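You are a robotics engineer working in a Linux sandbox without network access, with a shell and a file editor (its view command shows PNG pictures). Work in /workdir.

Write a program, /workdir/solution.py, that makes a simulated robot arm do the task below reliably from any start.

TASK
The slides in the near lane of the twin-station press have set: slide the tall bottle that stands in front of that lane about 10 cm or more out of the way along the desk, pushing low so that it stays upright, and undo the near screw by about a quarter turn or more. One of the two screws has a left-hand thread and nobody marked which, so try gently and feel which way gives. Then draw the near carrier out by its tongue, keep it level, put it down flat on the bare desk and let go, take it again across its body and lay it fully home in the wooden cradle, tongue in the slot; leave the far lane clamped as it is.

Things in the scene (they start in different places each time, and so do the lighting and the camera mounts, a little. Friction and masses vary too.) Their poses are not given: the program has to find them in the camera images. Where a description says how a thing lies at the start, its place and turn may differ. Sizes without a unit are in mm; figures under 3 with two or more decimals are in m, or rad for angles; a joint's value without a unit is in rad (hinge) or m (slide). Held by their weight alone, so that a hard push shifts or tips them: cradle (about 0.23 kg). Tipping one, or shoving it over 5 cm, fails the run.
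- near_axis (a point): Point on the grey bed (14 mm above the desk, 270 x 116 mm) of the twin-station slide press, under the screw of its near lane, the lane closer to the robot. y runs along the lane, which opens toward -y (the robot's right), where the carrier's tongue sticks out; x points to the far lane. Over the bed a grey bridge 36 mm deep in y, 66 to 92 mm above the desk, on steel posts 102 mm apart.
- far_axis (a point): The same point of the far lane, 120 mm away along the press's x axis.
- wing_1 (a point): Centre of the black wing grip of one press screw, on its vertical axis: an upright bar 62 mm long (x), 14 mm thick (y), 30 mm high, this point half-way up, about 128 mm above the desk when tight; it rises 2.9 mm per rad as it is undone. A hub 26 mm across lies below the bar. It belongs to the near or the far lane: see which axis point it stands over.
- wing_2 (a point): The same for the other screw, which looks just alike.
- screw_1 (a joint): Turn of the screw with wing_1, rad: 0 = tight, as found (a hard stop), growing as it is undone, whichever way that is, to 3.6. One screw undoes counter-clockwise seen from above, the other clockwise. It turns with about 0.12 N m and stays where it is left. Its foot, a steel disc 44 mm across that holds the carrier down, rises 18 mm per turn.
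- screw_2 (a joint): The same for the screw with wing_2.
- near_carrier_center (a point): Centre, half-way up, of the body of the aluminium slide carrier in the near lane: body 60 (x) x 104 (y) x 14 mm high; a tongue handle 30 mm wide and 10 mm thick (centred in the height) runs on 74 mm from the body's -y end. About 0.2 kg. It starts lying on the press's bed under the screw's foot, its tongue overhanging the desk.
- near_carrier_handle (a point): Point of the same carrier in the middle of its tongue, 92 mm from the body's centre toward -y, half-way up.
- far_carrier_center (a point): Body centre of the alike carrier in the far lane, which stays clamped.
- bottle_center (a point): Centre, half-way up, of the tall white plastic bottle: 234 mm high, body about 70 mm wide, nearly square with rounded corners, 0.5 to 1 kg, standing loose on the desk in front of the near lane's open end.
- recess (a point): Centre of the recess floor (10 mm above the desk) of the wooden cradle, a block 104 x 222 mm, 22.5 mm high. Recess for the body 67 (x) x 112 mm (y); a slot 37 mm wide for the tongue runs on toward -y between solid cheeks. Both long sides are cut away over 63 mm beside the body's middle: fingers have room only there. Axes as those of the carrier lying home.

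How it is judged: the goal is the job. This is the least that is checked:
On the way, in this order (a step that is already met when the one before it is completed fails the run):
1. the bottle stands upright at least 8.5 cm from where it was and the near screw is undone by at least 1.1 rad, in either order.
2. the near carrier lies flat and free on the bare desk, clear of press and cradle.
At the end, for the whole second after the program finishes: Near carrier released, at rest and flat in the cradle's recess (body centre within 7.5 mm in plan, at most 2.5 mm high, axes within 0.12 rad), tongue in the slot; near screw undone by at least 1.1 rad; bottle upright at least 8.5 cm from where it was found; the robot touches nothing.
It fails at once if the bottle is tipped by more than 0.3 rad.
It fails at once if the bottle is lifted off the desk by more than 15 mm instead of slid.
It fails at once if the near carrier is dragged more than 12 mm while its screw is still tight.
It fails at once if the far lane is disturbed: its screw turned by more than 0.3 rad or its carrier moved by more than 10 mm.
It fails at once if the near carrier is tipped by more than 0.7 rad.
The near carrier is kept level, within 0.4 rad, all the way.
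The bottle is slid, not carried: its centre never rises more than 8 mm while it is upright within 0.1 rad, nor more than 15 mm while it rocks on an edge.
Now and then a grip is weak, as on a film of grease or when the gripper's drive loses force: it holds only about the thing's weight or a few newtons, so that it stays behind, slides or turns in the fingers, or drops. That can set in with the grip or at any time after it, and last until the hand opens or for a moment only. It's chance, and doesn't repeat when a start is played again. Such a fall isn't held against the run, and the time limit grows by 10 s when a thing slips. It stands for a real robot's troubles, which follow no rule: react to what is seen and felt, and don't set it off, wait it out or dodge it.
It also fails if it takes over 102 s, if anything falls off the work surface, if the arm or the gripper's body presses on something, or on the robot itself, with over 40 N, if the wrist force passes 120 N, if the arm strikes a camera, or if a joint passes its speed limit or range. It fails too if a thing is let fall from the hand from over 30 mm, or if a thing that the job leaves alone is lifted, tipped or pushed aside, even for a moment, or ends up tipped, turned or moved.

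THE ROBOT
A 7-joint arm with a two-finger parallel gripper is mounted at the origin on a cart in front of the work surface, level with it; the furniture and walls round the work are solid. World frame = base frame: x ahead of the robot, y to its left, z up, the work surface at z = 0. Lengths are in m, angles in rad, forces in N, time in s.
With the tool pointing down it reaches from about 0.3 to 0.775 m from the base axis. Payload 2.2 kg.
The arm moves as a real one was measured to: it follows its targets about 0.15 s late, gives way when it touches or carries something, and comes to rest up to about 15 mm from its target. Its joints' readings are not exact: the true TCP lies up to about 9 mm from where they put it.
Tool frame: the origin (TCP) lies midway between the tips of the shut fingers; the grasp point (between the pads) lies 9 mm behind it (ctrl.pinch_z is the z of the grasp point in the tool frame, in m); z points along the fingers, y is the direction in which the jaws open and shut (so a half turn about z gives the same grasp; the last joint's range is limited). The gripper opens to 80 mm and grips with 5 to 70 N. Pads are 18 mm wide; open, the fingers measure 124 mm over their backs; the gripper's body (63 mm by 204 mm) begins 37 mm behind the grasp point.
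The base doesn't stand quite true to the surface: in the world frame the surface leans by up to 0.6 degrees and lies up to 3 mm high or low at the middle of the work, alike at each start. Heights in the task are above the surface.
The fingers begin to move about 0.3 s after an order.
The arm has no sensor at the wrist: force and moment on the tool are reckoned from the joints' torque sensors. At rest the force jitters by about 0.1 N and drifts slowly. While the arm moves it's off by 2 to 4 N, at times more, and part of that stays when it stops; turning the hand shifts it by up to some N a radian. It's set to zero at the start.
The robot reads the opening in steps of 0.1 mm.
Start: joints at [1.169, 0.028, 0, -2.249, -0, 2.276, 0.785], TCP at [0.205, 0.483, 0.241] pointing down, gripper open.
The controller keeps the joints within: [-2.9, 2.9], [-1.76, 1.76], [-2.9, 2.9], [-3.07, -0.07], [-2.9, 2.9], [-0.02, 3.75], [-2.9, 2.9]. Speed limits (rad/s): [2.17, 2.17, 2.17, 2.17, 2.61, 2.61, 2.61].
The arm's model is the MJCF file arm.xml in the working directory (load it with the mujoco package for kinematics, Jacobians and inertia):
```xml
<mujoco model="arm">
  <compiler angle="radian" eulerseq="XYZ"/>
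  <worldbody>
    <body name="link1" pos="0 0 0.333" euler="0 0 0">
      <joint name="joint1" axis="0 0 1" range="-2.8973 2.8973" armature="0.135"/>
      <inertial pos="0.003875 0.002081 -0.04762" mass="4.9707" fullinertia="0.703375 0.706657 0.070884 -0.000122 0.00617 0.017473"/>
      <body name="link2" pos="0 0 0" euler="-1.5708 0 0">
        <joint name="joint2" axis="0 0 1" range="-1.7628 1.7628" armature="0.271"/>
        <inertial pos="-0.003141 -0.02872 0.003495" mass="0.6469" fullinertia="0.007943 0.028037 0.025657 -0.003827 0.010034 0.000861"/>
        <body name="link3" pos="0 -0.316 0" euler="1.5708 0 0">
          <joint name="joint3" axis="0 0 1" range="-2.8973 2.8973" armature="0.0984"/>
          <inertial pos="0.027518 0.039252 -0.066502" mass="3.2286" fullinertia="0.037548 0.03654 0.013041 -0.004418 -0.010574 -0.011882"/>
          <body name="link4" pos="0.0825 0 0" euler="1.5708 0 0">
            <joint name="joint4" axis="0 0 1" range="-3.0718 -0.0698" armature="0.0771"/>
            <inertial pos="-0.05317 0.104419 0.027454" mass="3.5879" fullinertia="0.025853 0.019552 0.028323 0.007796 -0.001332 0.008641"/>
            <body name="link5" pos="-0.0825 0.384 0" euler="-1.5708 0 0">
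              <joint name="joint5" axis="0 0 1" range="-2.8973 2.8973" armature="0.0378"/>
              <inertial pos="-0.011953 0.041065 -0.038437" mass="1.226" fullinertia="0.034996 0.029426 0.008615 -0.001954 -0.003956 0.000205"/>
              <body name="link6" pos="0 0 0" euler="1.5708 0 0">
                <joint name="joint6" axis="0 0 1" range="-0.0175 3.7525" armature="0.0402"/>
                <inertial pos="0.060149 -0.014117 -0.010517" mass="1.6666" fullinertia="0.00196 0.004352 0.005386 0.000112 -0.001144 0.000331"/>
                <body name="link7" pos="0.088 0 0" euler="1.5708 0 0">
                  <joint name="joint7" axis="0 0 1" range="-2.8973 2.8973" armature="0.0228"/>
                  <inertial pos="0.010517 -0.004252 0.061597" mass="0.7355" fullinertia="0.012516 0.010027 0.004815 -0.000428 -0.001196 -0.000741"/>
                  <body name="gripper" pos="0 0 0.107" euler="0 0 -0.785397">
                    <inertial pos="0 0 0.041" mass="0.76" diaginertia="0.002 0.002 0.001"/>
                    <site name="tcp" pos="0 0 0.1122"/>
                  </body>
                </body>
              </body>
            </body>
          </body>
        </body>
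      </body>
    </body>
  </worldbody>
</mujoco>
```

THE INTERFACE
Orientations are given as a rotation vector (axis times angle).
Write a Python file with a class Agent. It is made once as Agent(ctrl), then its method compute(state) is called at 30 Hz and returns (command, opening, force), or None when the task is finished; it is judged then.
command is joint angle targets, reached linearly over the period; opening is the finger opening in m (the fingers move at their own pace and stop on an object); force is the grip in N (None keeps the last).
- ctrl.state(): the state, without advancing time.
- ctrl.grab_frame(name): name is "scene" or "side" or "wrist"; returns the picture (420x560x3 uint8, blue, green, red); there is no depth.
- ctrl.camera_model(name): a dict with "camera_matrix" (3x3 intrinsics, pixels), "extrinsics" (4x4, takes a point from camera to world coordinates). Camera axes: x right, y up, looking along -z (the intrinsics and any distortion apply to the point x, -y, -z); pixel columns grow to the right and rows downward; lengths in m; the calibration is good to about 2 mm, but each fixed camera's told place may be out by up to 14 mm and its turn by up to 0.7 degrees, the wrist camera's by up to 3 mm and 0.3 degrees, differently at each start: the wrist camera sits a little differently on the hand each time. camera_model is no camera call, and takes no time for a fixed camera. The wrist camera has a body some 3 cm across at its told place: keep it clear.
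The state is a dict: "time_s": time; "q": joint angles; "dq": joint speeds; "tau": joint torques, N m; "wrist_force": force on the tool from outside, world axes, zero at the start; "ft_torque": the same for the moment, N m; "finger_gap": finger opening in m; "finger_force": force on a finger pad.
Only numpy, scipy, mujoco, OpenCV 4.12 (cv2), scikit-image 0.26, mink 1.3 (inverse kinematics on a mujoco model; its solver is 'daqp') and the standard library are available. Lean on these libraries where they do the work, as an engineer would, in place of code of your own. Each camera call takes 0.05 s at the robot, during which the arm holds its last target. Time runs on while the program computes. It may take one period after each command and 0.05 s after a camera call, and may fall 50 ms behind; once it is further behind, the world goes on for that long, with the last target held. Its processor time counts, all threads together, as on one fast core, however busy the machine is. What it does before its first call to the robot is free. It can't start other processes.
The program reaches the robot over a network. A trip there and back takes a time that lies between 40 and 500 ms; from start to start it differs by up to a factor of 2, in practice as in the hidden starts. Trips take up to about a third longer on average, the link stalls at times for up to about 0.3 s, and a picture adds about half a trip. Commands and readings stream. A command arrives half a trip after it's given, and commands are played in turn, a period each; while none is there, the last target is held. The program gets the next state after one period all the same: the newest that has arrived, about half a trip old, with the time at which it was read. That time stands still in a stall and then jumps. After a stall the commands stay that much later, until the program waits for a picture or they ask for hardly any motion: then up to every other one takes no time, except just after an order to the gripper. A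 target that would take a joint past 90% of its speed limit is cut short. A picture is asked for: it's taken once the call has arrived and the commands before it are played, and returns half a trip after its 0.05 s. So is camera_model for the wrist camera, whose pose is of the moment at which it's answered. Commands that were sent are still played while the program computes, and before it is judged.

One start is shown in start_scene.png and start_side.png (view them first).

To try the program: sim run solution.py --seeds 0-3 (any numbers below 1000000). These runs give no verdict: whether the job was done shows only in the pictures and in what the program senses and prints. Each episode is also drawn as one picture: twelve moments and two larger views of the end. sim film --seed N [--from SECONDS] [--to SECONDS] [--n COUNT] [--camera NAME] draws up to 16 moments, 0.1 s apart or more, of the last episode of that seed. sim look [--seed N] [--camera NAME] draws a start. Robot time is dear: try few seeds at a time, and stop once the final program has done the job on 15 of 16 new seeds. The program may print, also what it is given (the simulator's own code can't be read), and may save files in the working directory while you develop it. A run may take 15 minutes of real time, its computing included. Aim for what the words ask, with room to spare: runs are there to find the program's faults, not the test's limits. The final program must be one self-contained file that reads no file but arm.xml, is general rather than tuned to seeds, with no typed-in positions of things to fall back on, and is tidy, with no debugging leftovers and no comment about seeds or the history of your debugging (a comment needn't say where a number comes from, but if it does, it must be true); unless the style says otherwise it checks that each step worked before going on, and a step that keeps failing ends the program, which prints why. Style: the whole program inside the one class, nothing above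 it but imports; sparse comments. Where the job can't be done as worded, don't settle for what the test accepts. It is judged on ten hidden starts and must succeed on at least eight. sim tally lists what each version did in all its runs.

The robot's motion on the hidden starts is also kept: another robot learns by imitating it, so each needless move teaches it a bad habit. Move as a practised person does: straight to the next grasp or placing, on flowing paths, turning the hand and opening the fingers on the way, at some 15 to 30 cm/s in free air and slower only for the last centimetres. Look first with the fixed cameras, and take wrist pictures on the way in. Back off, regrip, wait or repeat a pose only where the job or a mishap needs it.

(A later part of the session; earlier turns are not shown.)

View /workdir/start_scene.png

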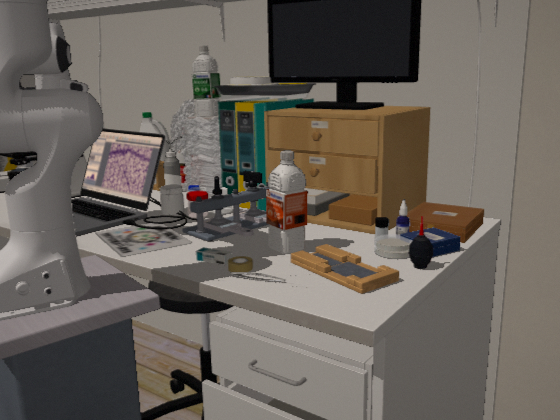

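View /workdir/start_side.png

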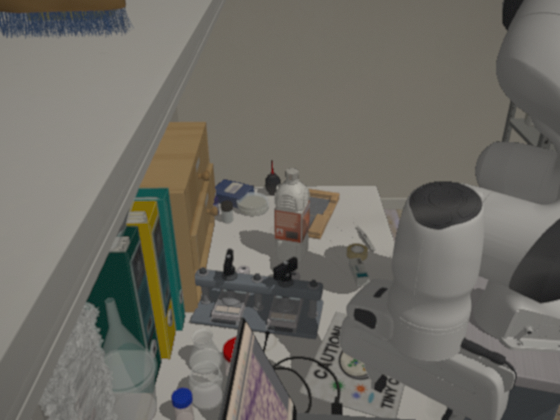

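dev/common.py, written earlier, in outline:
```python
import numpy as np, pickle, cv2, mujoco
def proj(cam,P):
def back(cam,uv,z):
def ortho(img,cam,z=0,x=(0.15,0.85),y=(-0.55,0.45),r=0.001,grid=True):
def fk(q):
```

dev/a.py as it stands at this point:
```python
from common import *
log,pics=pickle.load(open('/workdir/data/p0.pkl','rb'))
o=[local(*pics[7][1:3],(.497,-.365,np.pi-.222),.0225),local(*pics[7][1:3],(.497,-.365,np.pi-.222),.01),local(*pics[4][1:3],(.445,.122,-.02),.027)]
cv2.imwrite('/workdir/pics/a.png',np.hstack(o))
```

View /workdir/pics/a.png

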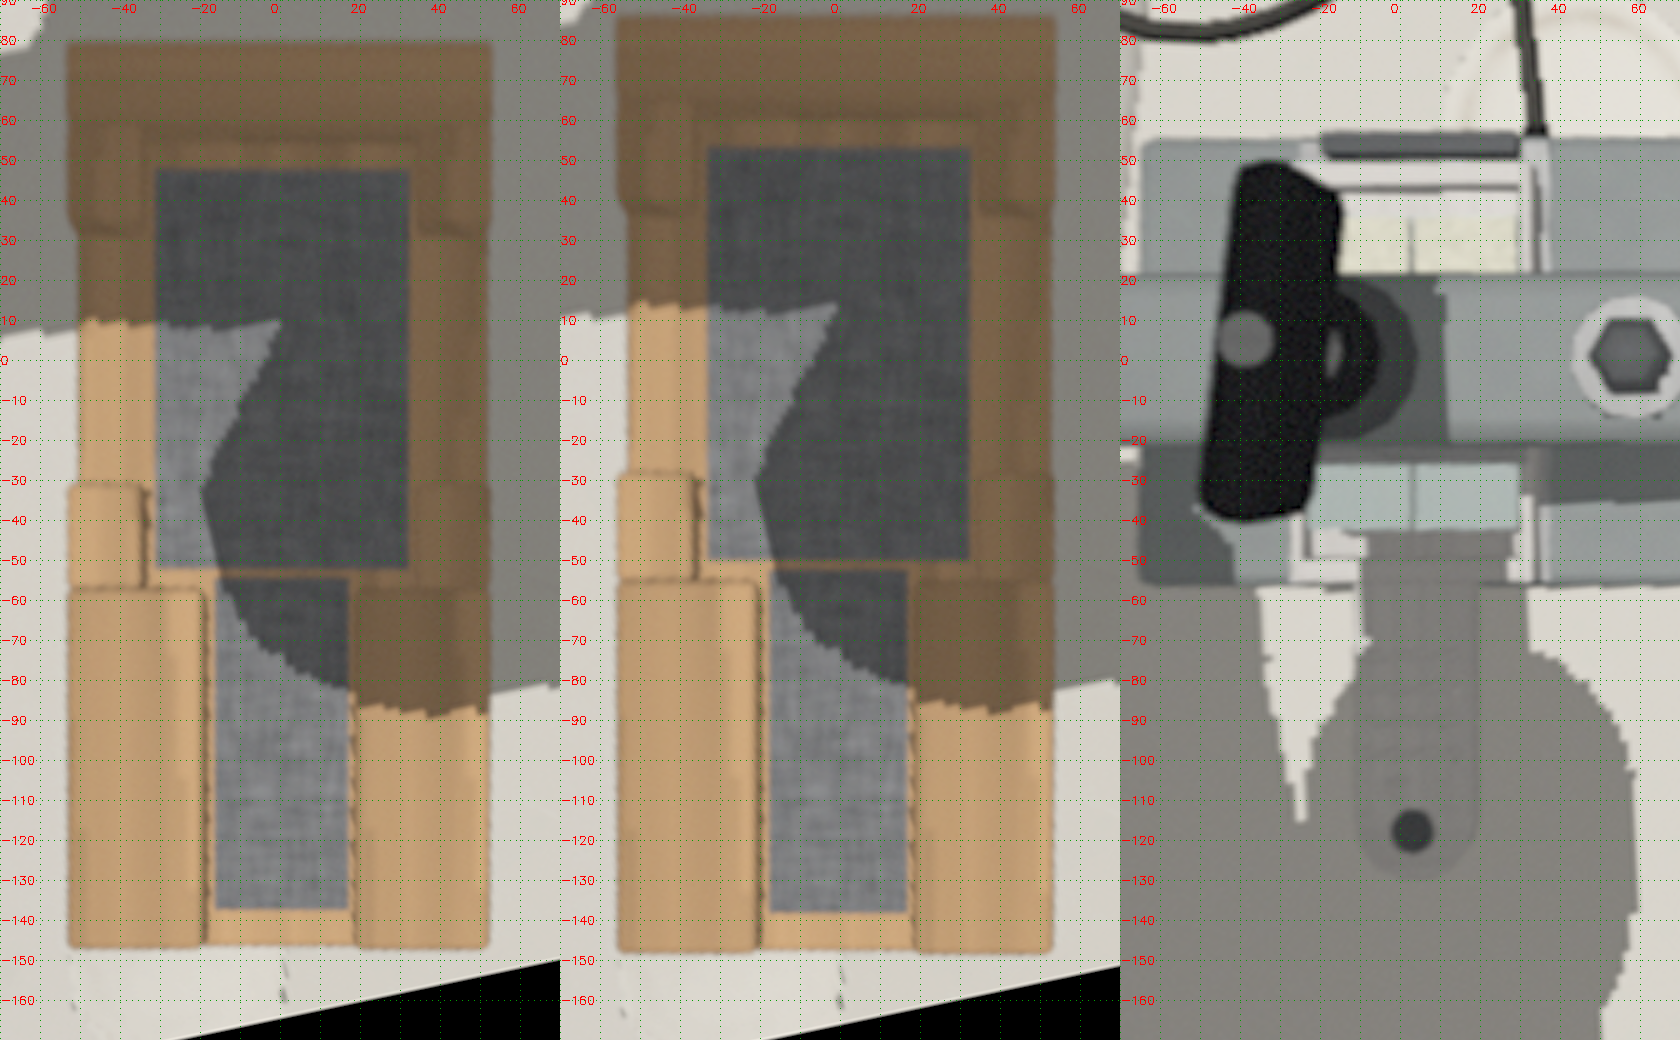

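```bash
cd /workdir; cat > dev/ik2.py <<'E'
from common import *
from scipy.optimize import least_squares
for z in (.035,.21):
  for r in (.33,.35,.37,.39,.41,.43,.46,.5,.55,.6):
    s=least_squares(lambda v:fk([0,v[0],0,v[1],0,3.66,0])[[0,2],3]-[r,z],[.4,-2.7]).x
    print(z,r,s,np.round(3.66-s[0]+s[1],3))
def tri(obs):
    return least_squares(lambda p:np.concatenate([proj(c,p)-uv for c,uv in obs]),[.5,0,.1]).x
log,pics=pickle.load(open('/workdir/data/p0.pkl','rb'))
print('laptop',tri([(pics[0][2],(160,139)),(pics[1][2],(228,311))]))
f=lambda x,y:((x+.5)/1.7-.5,(y+.5)/1.7-.5)
a=tri([(pics[5][2],f(499,1069-714)),(pics[6][2],f(1005-952,965-714))]);b=tri([(pics[5][2],f(619,1102-714)),(pics[6][2],f(1138-952,1000-714))]);print(a,b,np.linalg.norm(a-b))
print(tri([(pics[5][2],f(651,1175-714)),(pics[6][2],f(1066-952,1043-714))]))
E
python dev/ik2.py
```

```text
0.035 0.33 [ 0.3097 -3.0348] 0.316
0.035 0.35 [ 0.3319 -2.9882] 0.34
0.035 0.37 [ 0.3551 -2.9408] 0.364
0.035 0.39 [ 0.3791 -2.8926] 0.388
0.035 0.41 [ 0.4041 -2.8435] 0.412
0.035 0.43 [ 0.4299 -2.7935] 0.437
0.035 0.46 [ 0.4701 -2.7166] 0.473
0.035 0.5 [ 0.5269 -2.6105] 0.523
0.035 0.55 [ 0.603  -2.4709] 0.586
0.035 0.6 [ 0.6858 -2.3219] 0.652
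0.21 0.33 [-0.4609 -3.3388] 0.782
0.21 0.35 [-0.3842 -3.2726] 0.772
0.21 0.37 [-0.3152 -3.2091] 0.766
0.21 0.39 [-0.2518 -3.1472] 0.765
0.21 0.41 [-0.1928 -3.0866] 0.766
0.21 0.43 [-0.1371 -3.0267] 0.77
0.21 0.46 [-0.0582 -2.9375] 0.781
0.21 0.5 [ 0.0408 -2.8188] 0.8
0.21 0.55 [ 0.1586 -2.6685] 0.833
0.21 0.6 [ 0.2737 -2.5134] 0.873
laptop [0.4537 0.3924 0.2289]
[ 0.5201 -0.0915  0.0706] [ 0.5018 -0.1559  0.0739] 0.06710205624979282
[ 0.4998 -0.1552  0.1467]
```

```bash
cd /workdir; cat > dev/vis.py <<'E'
import cv2
import numpy as np
from scipy.optimize import minimize
from scipy.spatial.transform import Rotation


class Agent:
    @staticmethod
    def place(pose, points):
        c, s = np.cos(pose[3]), np.sin(pose[3])
        return np.asarray(points) @ np.array([[c, s, 0], [-s, c, 0], [0, 0, 1]]) + pose[:3]

    @staticmethod
    def box(x0, x1, y0, y1, z0, z1):
        return np.array([(x, y, z) for x in (x0, x1) for y in (y0, y1) for z in (z0, z1)]) / 1000

    @staticmethod
    def disc(radius, y, z0, z1):
        angles = np.arange(12) * np.pi / 6
        return np.array([(radius * np.cos(a), y + radius * np.sin(a), z) for a in angles for z in (z0, z1)]) / 1000

    def __init__(self):
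        box, disc = self.box, self.disc
        self.wing_shape = [(np.vstack([box(-31, 31, -4, 4, 116, 140), box(-28, 28, -7, 7, 116, 140), box(-28, 28, -4, 4, 113, 143)]), 1), (disc(13, 0, 101, 113), 1)]
        self.label_shape = [(box(-35, 35, -35, 35, 68, 145), 1)]
        walls = [(18.5, 52, -144, -56), (33.5, 52, -56, -31.5), (33.5, 52, 31.5, 56), (0, 52, 56, 78)]
        self.cradle_shape = [(box(-52, 52, -144, 78, 0, 10), 1), (box(-32.5, 32.5, -50.5, 50.5, 10, 10), 0), (box(-17, 17, -137, -53, 10, 10), 0)]
        self.cradle_shape += [(box(s * a, s * b, c, d, 10, 22), 1) for a, b, c, d in walls for s in (-1, 1)]

    @staticmethod
    def make_view(image, matrix, pose):
        image = image.astype(np.float32) + 2
        pixels = image[::4, ::4].reshape(-1, 3)
        level = pixels.min(1)
        white = np.median(pixels[level >= np.percentile(level, 85)], axis=0)
        return {"colour": image / white, "origin": pose[:3, 3].copy(), "lens": matrix @ np.diag([1, -1, -1]) @ pose[:3, :3].T, "valid": np.ones(image.shape[:2], np.float32)}

    @staticmethod
    def project(view, points):
        p = (points - view["origin"]) @ view["lens"].T
        return p[..., :2] / np.maximum(p[..., 2:], 0.01)

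    @staticmethod
    def unproject(view, pixel, z):
        ray = np.linalg.solve(view["lens"], [*pixel, 1])
        return view["origin"] + ray * (z - view["origin"][2]) / ray[2]

    @staticmethod
    def mask(view, kind):
        b, g, r = cv2.split(cv2.log(view["colour"]))
        if kind == "wood":
            score = np.minimum.reduce([(r - b - 0.45) / 0.25, (r - g - 0.17) / 0.1, (0.72 - r + g) / 0.1])
        elif kind == "label":
            score = np.minimum.reduce([(r - g - 0.66) / 0.1, (1.9 - r + g) / 0.1, (r + 2.3) / 0.1])
        elif kind == "black":
            score = (-1.6 - np.maximum.reduce([r, g, b])) / 0.25
        return np.clip(score, -1, 1) * view["valid"]

    def blobs(self, view, mask, z, low, high):
        _, _, stats, centres = cv2.connectedComponentsWithStats((mask > 0).astype(np.uint8))
        focal = np.sqrt(abs(np.linalg.det(view["lens"])))
        found = []
        for area, centre in zip(stats[1:, 4], centres[1:]):
            if area < 25:
                continue
            point = self.unproject(view, centre, z)
            depth = view["lens"][2] @ (point - view["origin"])
            if low < np.sqrt(area) * depth / focal < high and point[0] > 0 and 0.3 < np.hypot(*point[:2]) < 0.8:
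                found.append(np.array([*point[:2], 0.0]))
        return found

    def fit(self, view, mask, shape, starts, steps, margin=0.03, size=240):
        points = np.vstack([part for part, _ in shape])
        ends = np.cumsum([0] + [len(part) for part, _ in shape])
        around = self.place(starts[0], points)[:, None] + margin * np.array([(1, 1, 0), (1, -1, 0), (-1, 1, 0), (-1, -1, 0)])
        pixels = self.project(view, around.reshape(-1, 3))
        limit = np.array(mask.shape[::-1])
        low = np.clip(pixels.min(0), 0, limit - 8).astype(int)
        high = np.clip(pixels.max(0), low + 8, limit).astype(int)
        zoom = max(size / max(high - low), 1)
        crop = cv2.resize(mask[low[1]:high[1], low[0]:high[0]], None, fx=zoom, fy=zoom)
        steps = np.array(steps)
        basis = np.diag(steps)[steps > 0]

        def draw(pose):
            canvas = np.zeros(crop.shape, np.float32)
            corners = (((self.project(view, self.place(pose, points)) - low + 0.5) * zoom - 0.5) * 16).astype(np.int32)
            for (_, value), a, b in zip(shape, ends, ends[1:]):
                cv2.fillConvexPoly(canvas, cv2.convexHull(corners[a:b]), value, shift=4)
            return canvas

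        def cost(pose):
            return -float(np.einsum("ij,ij", draw(pose), crop))

        pose = np.array(min(starts, key=cost))
        simplex = np.vstack([np.zeros(len(basis)), np.eye(len(basis))])
        for scale in (1, -0.25):
            options = {"initial_simplex": simplex * scale, "xatol": 0.02, "fatol": np.inf, "maxfev": 150}
            pose = pose + minimize(lambda x: cost(pose + x @ basis), simplex[0], method="Nelder-Mead", options=options).x @ basis
        drawn = draw(pose)
        self.dbg=(crop,drawn,cv2.resize(view['colour'][low[1]:high[1], low[0]:high[0]], None, fx=zoom, fy=zoom))
        return pose, (drawn * (crop > 0)).sum() / max((drawn * (crop != 0)).sum(), 500)
E
cat >> dev/common.py <<'E'
def show(dbg,S=260):
    crop,drawn,col=dbg
    im=np.clip(col**.6*220,0,255).astype('u1');m=cv2.cvtColor((crop*127+128).astype('u1'),8)
    cs,_=cv2.findContours(drawn.astype('u1'),cv2.RETR_LIST,1)
    o=[]
    for a in (im,m):
        a=a.copy();cv2.drawContours(a,cs,-1,(0,255,0),1);f=S/max(a.shape);a=cv2.resize(a,None,fx=f,fy=f,interpolation=cv2.INTER_AREA)[:S,:S]
        c=np.zeros((S,S,3),'u1');c[:a.shape[0],:a.shape[1]]=a;o.append(c)
    return np.hstack(o)
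def tile(ims,n,name='a'):
    ims=list(ims)+[ims[0]*0]*(-len(ims)%n)
    cv2.imwrite(f'/workdir/pics/{name}.png',np.vstack([np.hstack(ims[i:i+n]) for i in range(0,len(ims),n)]))
E
cat > dev/a.py <<'E'
from common import *
from vis import Agent
import time
A=Agent();ims=[]
mv=lambda p:A.make_view(p[0],p[1]['camera_matrix'],p[1]['extrinsics'])
for k in range(12):
    d=pickle.load(open(f'/workdir/data/s{k}.pkl','rb'));t=time.process_time()
    side,scene=mv(d['side']),mv(d['scene'])
    m=A.mask(side,'black');bl=A.blobs(side,m,.122,.022,.065)
    prs=[(a,b) for a in bl for b in bl if abs(np.linalg.norm(b-a)-.12)<.015 and b[0]-a[0]>.09]
    ws=[]
    for w in prs[0]:
        ws.append(A.fit(side,m,A.wing_shape,[np.r_[w,a] for a in np.arange(0,3.1,.3)],[.005,.005,0,.2],.02,120))
        if len(ws)==1: ims.append(show(A.dbg,160))
    v=ws[1][0]-ws[0][0];press=np.r_[ws[0][0][:3],np.arctan2(v[1],v[0])]
    def lab(v):
        m=A.mask(v,'label');return cv2.morphologyEx(m,cv2.MORPH_CLOSE,np.ones((5,5)))
    m=lab(side);bl=A.blobs(side,m,.107,.04,.11)
    b,q=A.fit(side,m,A.label_shape,[np.r_[bl[0]+[0,-.03,0],a] for a in (-.6,-.2,.2,.6)],[.01,.01,0,.2],.04,140);ims.append(show(A.dbg,160))
    b2,q2=A.fit(scene,lab(scene),A.label_shape,[b],[.015,0,.015,.2],.05,140);ims.append(show(A.dbg,160))
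    scene['origin']+=(b-b2)[:3]
    m=A.mask(scene,'wood');cl=A.blobs(scene,m,.015,.06,.14)
    cs=[A.fit(scene,m,A.cradle_shape,[np.r_[A.place(np.r_[c,a],[0,.033,0]),a] for a in np.arange(0,6.28,.26)],[.01,.01,0,.1],.07,300) for c in cl];ims.append(show(A.dbg,160))
    c=cs[0][0]
    rel=lambda p:A.place(np.r_[0,0,0,-press[3]],p[:3]-press[:3])[:2].round(3)
    print(k,len(prs),len(bl),len(cl),'press',press.round(3),'wing %.2f q%.2f d%.3f'%(ws[0][0][3],ws[0][1],np.linalg.norm(v[:2])),'b',b.round(3),rel(b),round(q,2),(b2-b).round(3),round(q2,2),'c',c.round(3),rel(A.place(c,[0,-.144,0])),round(cs[0][1],2),round(time.process_time()-t,2))
tile(ims,4)
E
python dev/a.py
```

View /workdir/pics/a.png

```text
Traceback (most recent call last):
  File "/workdir/dev/a.py", line 19, in <module>
    b,q=A.fit(side,m,A.label_shape,[np.r_[bl[0]+[0,-.03,0],a] for a in (-.6,-.2,.2,.6)],[.01,.01,0,.2],.04,140);ims.append(show(A.dbg,160))
                                          ~~^^^
IndexError: list index out of range
```

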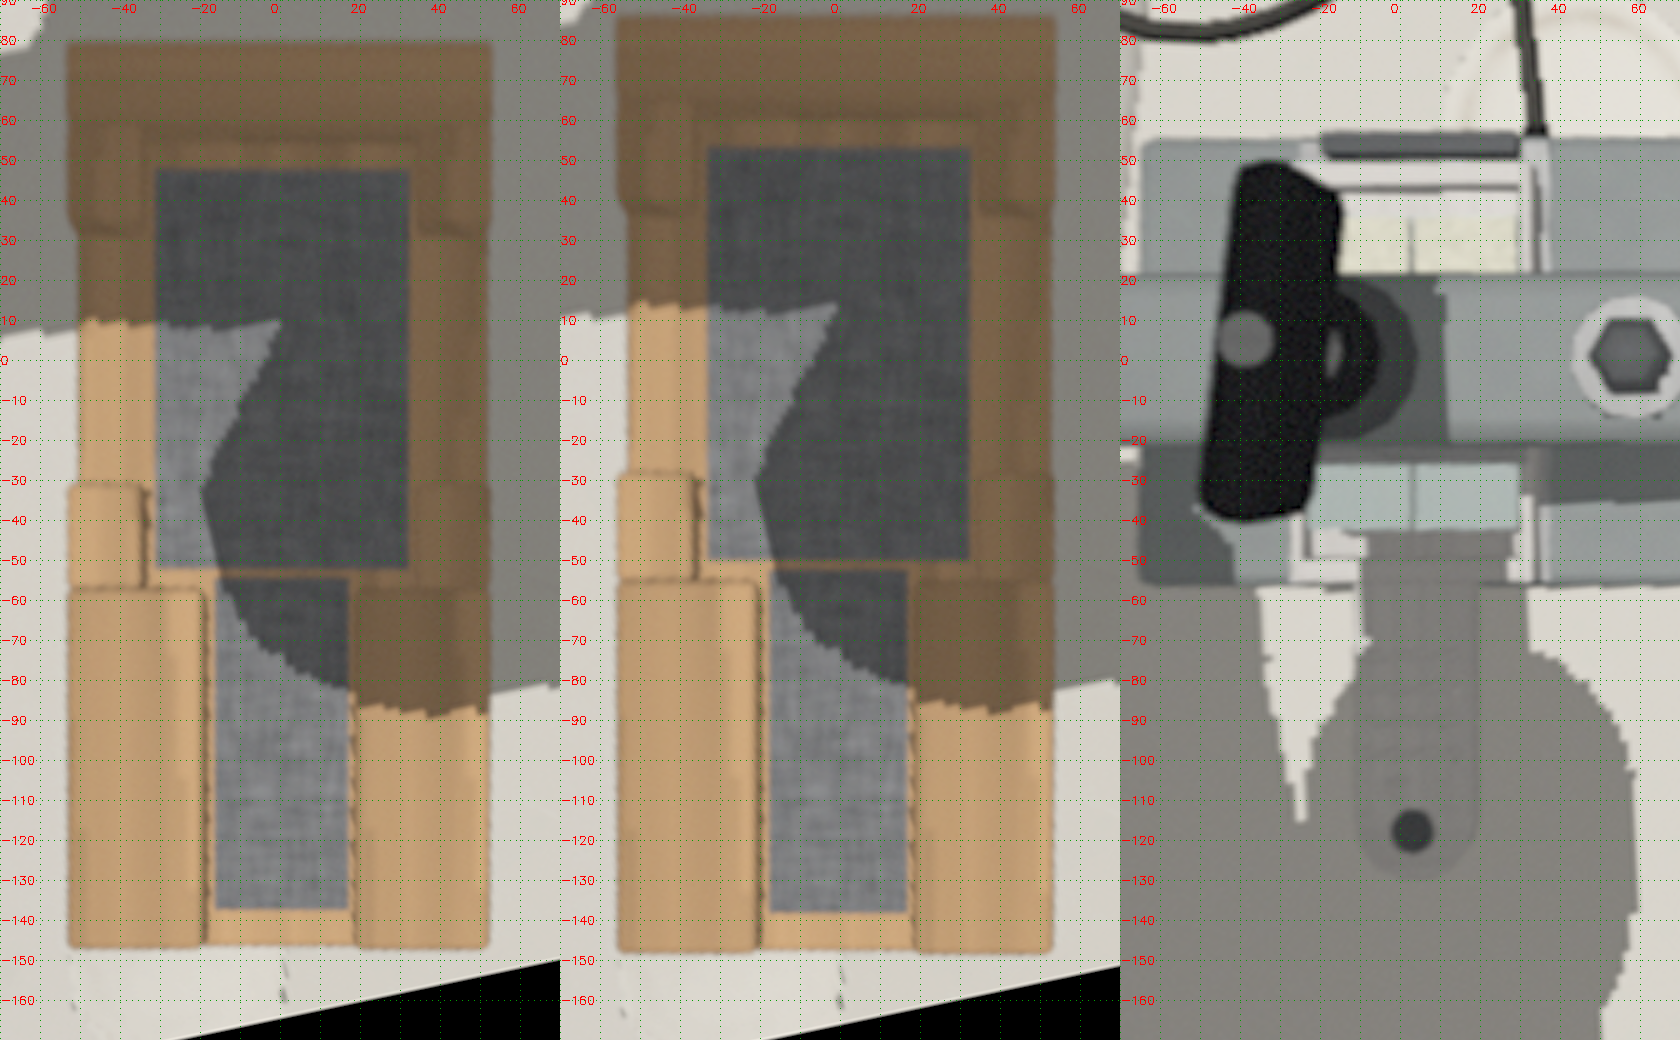

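```bash
cd /workdir; cat > dev/b.py <<'E'
from common import *
from vis import Agent
A=Agent();ims=[]
mv=lambda p:A.make_view(p[0],p[1]['camera_matrix'],p[1]['extrinsics'])
for k in (0,1,10):
    d=pickle.load(open(f'/workdir/data/s{k}.pkl','rb'))
    for v,sl in ((mv(d['side']),np.s_[170:300,210:340]),(mv(d['scene']),np.s_[160:290,240:370])):
        c=v['colour'][sl];b,g,r=cv2.split(np.log(c))
        f=lambda x:cv2.applyColorMap(np.clip(x*255,0,255).astype('u1'),cv2.COLORMAP_JET)
        for a in (np.clip(c*200,0,255).astype('u1'),f(r-g),f((r-b)/2),f((r-g)/np.maximum(r-b,.2)),f(-np.maximum(r,g)/3)): ims.append(cv2.resize(a,None,fx=2.2,fy=2.2,interpolation=0))
tile(ims,5)
E
python dev/b.py
```

View /workdir/pics/a.png

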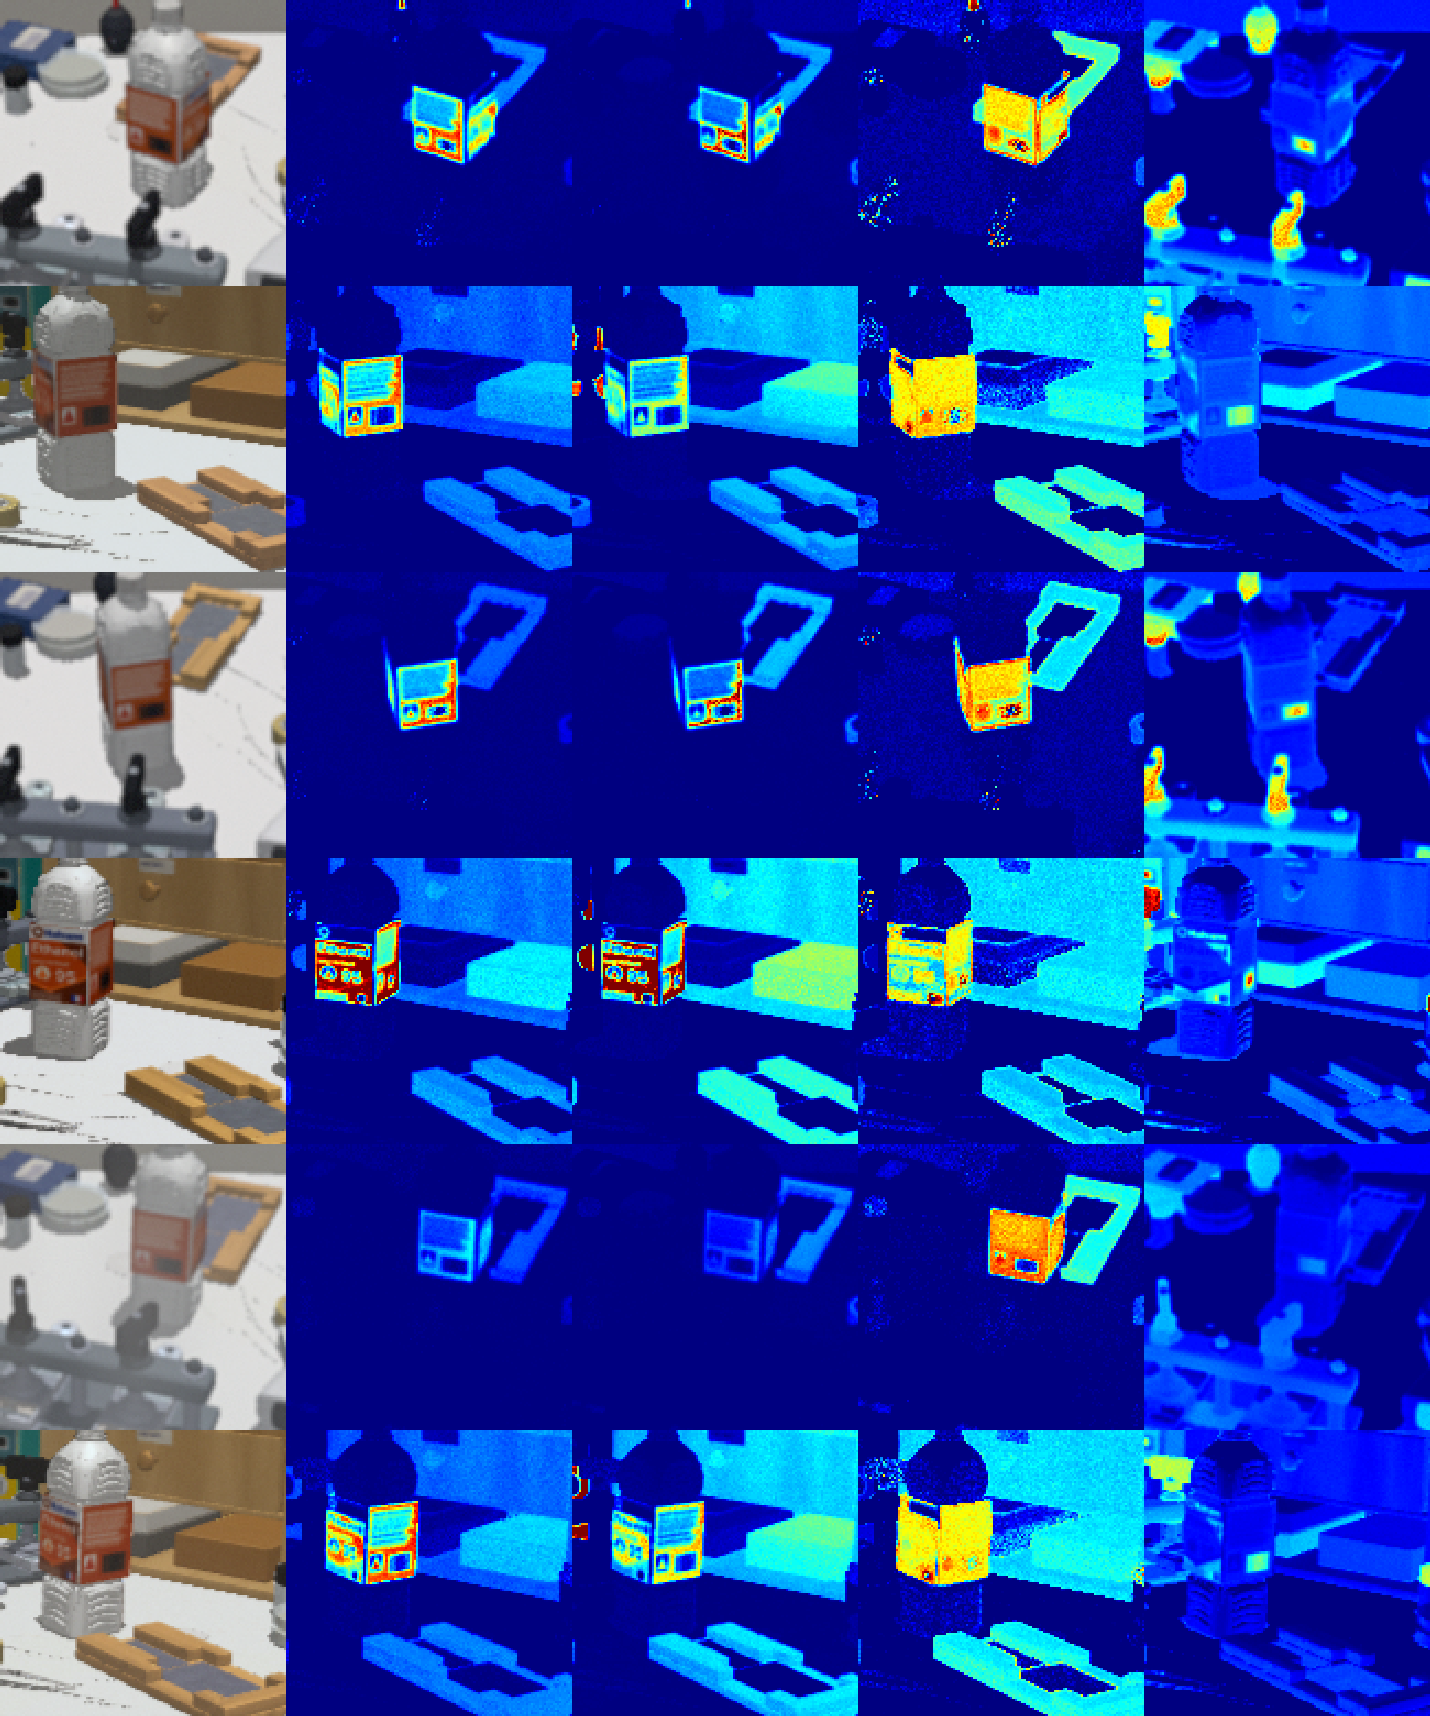

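```bash
cd /workdir; cat > dev/vis.py <<'E'
import cv2
import numpy as np
from scipy.optimize import minimize


class Agent:
    def __init__(self):
        box, disc = self.box, self.disc
        bar = np.vstack([box(-31, 31, -4, 4, 116, 140), box(-28, 28, -7, 7, 116, 140), box(-28, 28, -4, 4, 113, 143)])
        self.wing_shape = [(bar, 1), (disc(13, 0, 0, 101, 113), 1)]
        self.press_shape = [(box(-75, 195, -58, 58, 0, 14), 0.7)]
        self.press_shape += [(box(x - 30, x + 30, -52, 52, 14, 28), 0.2) for x in (0, 120)]
        self.press_shape += [(box(-75, 195, -18, 18, 66, 92), 1)]
        self.press_shape += [(disc(7, x, 0, 93, 100), 2.5) for x in (-60, 60, 180)]
        self.press_shape += [(disc(13, x, 0, 93, 125), 2) for x in (0, 120)]
        self.label_shape = [(box(-35, 35, -35, 35, 68, 145), 1), (box(-35, 35, -35, 35, 145, 145), 0)]
        walls = [(18.5, 52, -144, -56), (33.5, 52, -56, -31.5), (33.5, 52, 31.5, 56), (0, 52, 56, 78)]
        self.cradle_shape = [(box(-52, 52, -144, 78, 0, 10), 1), (box(-32.5, 32.5, -50.5, 50.5, 10, 10), 0), (box(-17, 17, -137, -53, 10, 10), 0)]
        self.cradle_shape += [(box(s * a, s * b, c, d, 10, 22), 1) for a, b, c, d in walls for s in (-1, 1)]

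    @staticmethod
    def place(pose, points):
        c, s = np.cos(pose[3]), np.sin(pose[3])
        return np.asarray(points) @ np.array([[c, s, 0], [-s, c, 0], [0, 0, 1]]) + pose[:3]

    @staticmethod
    def box(x0, x1, y0, y1, z0, z1):
        return np.array([(x, y, z) for x in (x0, x1) for y in (y0, y1) for z in (z0, z1)]) / 1000

    @staticmethod
    def disc(radius, x, y, z0, z1):
        angles = np.arange(12) * np.pi / 6
        return np.array([(x + radius * np.cos(a), y + radius * np.sin(a), z) for a in angles for z in (z0, z1)]) / 1000

    @staticmethod
    def make_view(image, matrix, pose):
        pixels = image[::4, ::4].reshape(-1, 3)
        level = pixels.min(1)
        white = np.median(pixels[level >= np.percentile(level, 85)], axis=0)
        return {"colour": image / white.astype(np.float32), "origin": pose[:3, 3].copy(), "lens": matrix @ np.diag([1, -1, -1]) @ pose[:3, :3].T, "valid": np.ones(image.shape[:2], np.float32)}

    @staticmethod
    def project(view, points):
        p = (points - view["origin"]) @ view["lens"].T
        return p[..., :2] / np.maximum(p[..., 2:], 0.01)

    @staticmethod
    def unproject(view, pixel, z):
        ray = np.linalg.solve(view["lens"], [*pixel, 1])
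        return view["origin"] + ray * (z - view["origin"][2]) / ray[2]

    @staticmethod
    def feature(colour, kind):
        b, g, r = cv2.split(colour)
        if kind == "dark":
            return -np.log((b + g + r) / 3 + 0.1)
        warm = (r - b) / (r + 0.15)
        red = (r - g) / np.maximum(r - b, 0.03)
        if kind == "label":
            label = np.clip(np.minimum((warm - 0.07) / 0.1, (red - 0.62) / 0.1), 0, 1)
            return 0.4 * cv2.morphologyEx(label, cv2.MORPH_CLOSE, np.ones((5, 5)))
        return 0.4 * np.clip(np.minimum((warm - 0.1) / 0.2, (0.75 - red) / 0.1), 0, 1)

    def fit(self, view, kind, shape, starts, margin, steps=(1, 1, 0, 1), size=280):
        points = np.vstack([part for part, _ in shape])
        ends = np.cumsum([0] + [len(part) for part, _ in shape])
        around = np.vstack([self.place(start, points) for start in starts])[:, None]
        pixels = self.project(view, around + margin * np.array([(1, 1, 0), (1, -1, 0), (-1, 1, 0), (-1, -1, 0)]))
        limit = np.array(view["valid"].shape[::-1])
        low = np.clip(pixels.min((0, 1)), 0, limit - 16).astype(int)
        high = np.clip(pixels.max((0, 1)), low + 16, limit).astype(int)
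        window = np.s_[low[1]:high[1], low[0]:high[0]]
        zoom = size / max(high - low)
        feature = cv2.GaussianBlur(self.feature(view["colour"][window], kind), (0, 0), 0.6)
        gy, gx = np.gradient(feature)
        normals = cv2.resize(np.dstack([gx, gy]) / np.sqrt(gx ** 2 + gy ** 2 + 0.05 ** 2)[..., None], None, fx=zoom, fy=zoom)
        valid = np.pad(cv2.resize(view["valid"][window], None, fx=zoom, fy=zoom)[2:-2, 2:-2], 2)

        def flux(blur):
            smooth = cv2.GaussianBlur(normals * valid[..., None], (0, 0), blur) * valid[..., None]
            return -np.gradient(smooth[..., 0], axis=1) - np.gradient(smooth[..., 1], axis=0)

        def draw(pose):
            canvas = np.zeros(valid.shape, np.float32)
            corners = (((self.project(view, self.place(pose, points)) - low + 0.5) * zoom - 0.5) * 16).astype(np.int32)
            for (_, value), a, b in zip(shape, ends, ends[1:]):
                cv2.fillConvexPoly(canvas, cv2.convexHull(corners[a:b]), value, shift=4)
            return canvas

        def slide(start):
            canvas = draw(start)
            x, y, w, h = cv2.boundingRect((canvas != 0).astype(np.uint8))
            if not w:
                return -np.inf, start
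            _, score, _, at = cv2.minMaxLoc(cv2.matchTemplate(coarse, canvas[y:y + h, x:x + w], cv2.TM_CCORR))
            centre = self.place(start, points.mean(0))
            moved = self.unproject(view, self.project(view, centre) + (np.array(at) - (x, y)) / zoom, centre[2])
            return score, start + np.r_[moved - centre, 0]

        coarse = flux(3.5)
        pose = max(map(slide, starts), key=lambda found: found[0])[1]
        pose = slide(pose)[1]
        extent = np.ptp(points, axis=0).max()
        basis = np.diag(0.025 * np.array([extent, extent, extent, 3]) * steps)[np.nonzero(steps)]
        simplex = np.vstack([np.zeros(len(basis)), np.eye(len(basis))])
        for field, scale in ((coarse, 1), (flux(1.2), -0.4)):
            options = {"initial_simplex": simplex * scale, "xatol": 0.06 * abs(scale), "fatol": np.inf, "maxfev": 120}
            cost = lambda x: -np.einsum("ij,ij", draw(pose + x @ basis), field)
            pose = pose + minimize(cost, simplex[0], method="Nelder-Mead", options=options).x @ basis
        ey, ex = np.gradient(cv2.GaussianBlur(draw(pose), (0, 0), 0.7))
        agreement = ((ex * normals[..., 0] + ey * normals[..., 1]) * valid).sum()
        self.dbg=(cv2.resize(cv2.normalize(feature,None,-1,.99,cv2.NORM_MINMAX),None,fx=zoom,fy=zoom),draw(pose),cv2.resize(view['colour'][window], None, fx=zoom, fy=zoom))
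        return pose, agreement / max((np.hypot(ex, ey) * valid).sum(), size / 2)
E
python - <<'E'
s=open('/workdir/dev/common.py').read()
s=s.replace("cs,_=cv2.findContours(drawn.astype('u1'),cv2.RETR_LIST,1)","ed=drawn>cv2.erode(drawn,cv2.getStructuringElement(1,(3,3)))").replace("cv2.drawContours(a,cs,-1,(0,255,0),1)","a[ed]=(0,255,0)")
open('/workdir/dev/common.py','w').write(s)
E
cat > dev/a.py <<'E'
from common import *
from vis import Agent
import time
cv2.setNumThreads(1)
A=Agent();ims=[]
mv=lambda p:A.make_view(p[0],p[1]['camera_matrix'],p[1]['extrinsics'])
def blobs(view,kind,z):
    _,_,st,cs=cv2.connectedComponentsWithStats((A.feature(view['colour'],kind)>.2).astype('u1'))
    f=np.sqrt(abs(np.linalg.det(view['lens'])));o=[]
    for a,c in zip(st[1:,4],cs[1:]):
        if a<200: continue
        p=A.unproject(view,c,z);s=np.sqrt(a)*(view['lens'][2]@(p-view['origin']))/f
        if .05<s<.14 and p[0]>0 and .3<np.hypot(*p[:2])<.8:o.append(np.r_[p[:2],0])
    return o
for k in range(12):
    d=pickle.load(open(f'/workdir/data/s{k}.pkl','rb'));t=time.process_time()
    side,scene=mv(d['side']),mv(d['scene'])
    bl=blobs(side,'label',.107)
    b,q=A.fit(side,'label',A.label_shape,[np.r_[bl[0]+[0,-.03,0],a] for a in (-.6,-.3,0,.3,.6)],.04,size=140);ims.append(show(A.dbg,190))
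    p,qp=A.fit(side,'dark',A.press_shape,[np.r_[b[:3]+[0,.22,0],a] for a in np.arange(-.4,.41,.08)],.1);ims.append(show(A.dbg,190))
    w,qw=A.fit(side,'dark',A.wing_shape,[np.r_[p[:3],a] for a in np.arange(0,3.1,.2)],.012,(1,1,0,2),size=100);ims.append(show(A.dbg,190))
    b2,q2=A.fit(scene,'label',A.label_shape,[b],.1,size=200);ims.append(show(A.dbg,190))
    v=(b-b2)[:3];ray=b2[:3]+[0,0,.107]-scene['origin'];ray/=np.linalg.norm(ray)
    scene['origin']+=v-ray*(ray@v)
    cl=blobs(scene,'wood',.015)
    c,qc=max([A.fit(scene,'wood',A.cradle_shape,[np.r_[A.place(np.r_[c,a],[0,.033,0]),a] for a in np.arange(0,6.28,.15)],.03) for c in cl],key=lambda r:r[1]);ims.append(show(A.dbg,190))
    rel=lambda x:A.place(np.r_[0,0,0,-p[3]],x[:3]-p[:3])[:2].round(3)
    print(k,len(bl),len(cl),'p',p.round(3),'w %.2f'%w[3],rel(w),'b',b.round(3),rel(b),'c',c.round(3),rel(A.place(c,[0,-.144,0])),np.round([q,qp,qw,q2,qc],2),round(time.process_time()-t,2))
tile(ims,10)
E
python dev/a.py
```

View /workdir/pics/a.png

```text
0 1 1 p [ 0.447  0.147  0.    -0.012] w 1.51 [-0.002  0.005] b [ 0.477 -0.073  0.    -0.145] [ 0.033 -0.22 ] c [ 0.496 -0.325 -0.     2.912] [ 0.086 -0.33 ] [0.69 0.47 0.85 0.69 0.86] 0.15
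1 1 1 p [0.457 0.132 0.    0.109] w 1.70 [-0.     0.002] b [ 0.509 -0.08   0.     0.433] [ 0.029 -0.217] c [ 0.5   -0.362  0.     2.97 ] [ 0.029 -0.358] [0.74 0.55 0.88 0.61 0.86] 0.13
2 1 1 p [ 0.468  0.124  0.    -0.08 ] w 1.13 [-0.003  0.002] b [ 0.485 -0.084  0.    -0.084] [ 0.033 -0.206] c [ 0.501 -0.295  0.     2.944] [ 0.084 -0.271] [0.63 0.5  0.88 0.73 0.86] 0.14
3 1 1 p [0.457 0.083 0.    0.018] w 1.61 [-0.002  0.002] b [ 0.506 -0.145  0.     0.311] [ 0.045 -0.228] c [ 0.512 -0.323  0.     2.908] [ 0.083 -0.267] [0.71 0.58 0.83 0.64 0.84] 0.15
4 1 1 p [ 0.468  0.125  0.    -0.065] w 1.50 [-0.002  0.002] b [ 0.49  -0.087  0.     0.028] [ 0.036 -0.21 ] c [ 0.462 -0.339  0.     3.078] [ 0.023 -0.319] [0.7  0.5  0.86 0.66 0.87] 0.16
5 1 1 p [ 0.467  0.134  0.    -0.035] w 1.07 [-0.002 -0.   ] b [ 0.491 -0.074  0.     0.255] [ 0.031 -0.207] c [ 0.52  -0.337  0.     3.345] [ 0.035 -0.33 ] [0.64 0.48 0.8  0.61 0.81] 0.16
6 2 1 p [ 0.462  0.106  0.    -0.028] w 1.46 [-0.001 -0.001] b [ 0.489 -0.123  0.     0.265] [ 0.034 -0.228] c [ 0.497 -0.347  0.     2.968] [ 0.069 -0.309] [0.7  0.59 0.9  0.59 0.86] 0.16
7 1 1 p [ 0.467  0.148  0.    -0.056] w 1.25 [-0.001 -0.001] b [ 0.484 -0.07   0.    -0.281] [ 0.029 -0.216] c [ 0.506 -0.307  0.     3.198] [ 0.048 -0.309] [0.57 0.49 0.87 0.77 0.85] 0.16
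Traceback (most recent call last):
  File "/workdir/dev/a.py", line 19, in <module>
    b,q=A.fit(side,'label',A.label_shape,[np.r_[bl[0]+[0,-.03,0],a] for a in (-.6,-.3,0,.3,.6)],.04,size=140);ims.append(show(A.dbg,190))
                                                ~~^^^
IndexError: list index out of range
```

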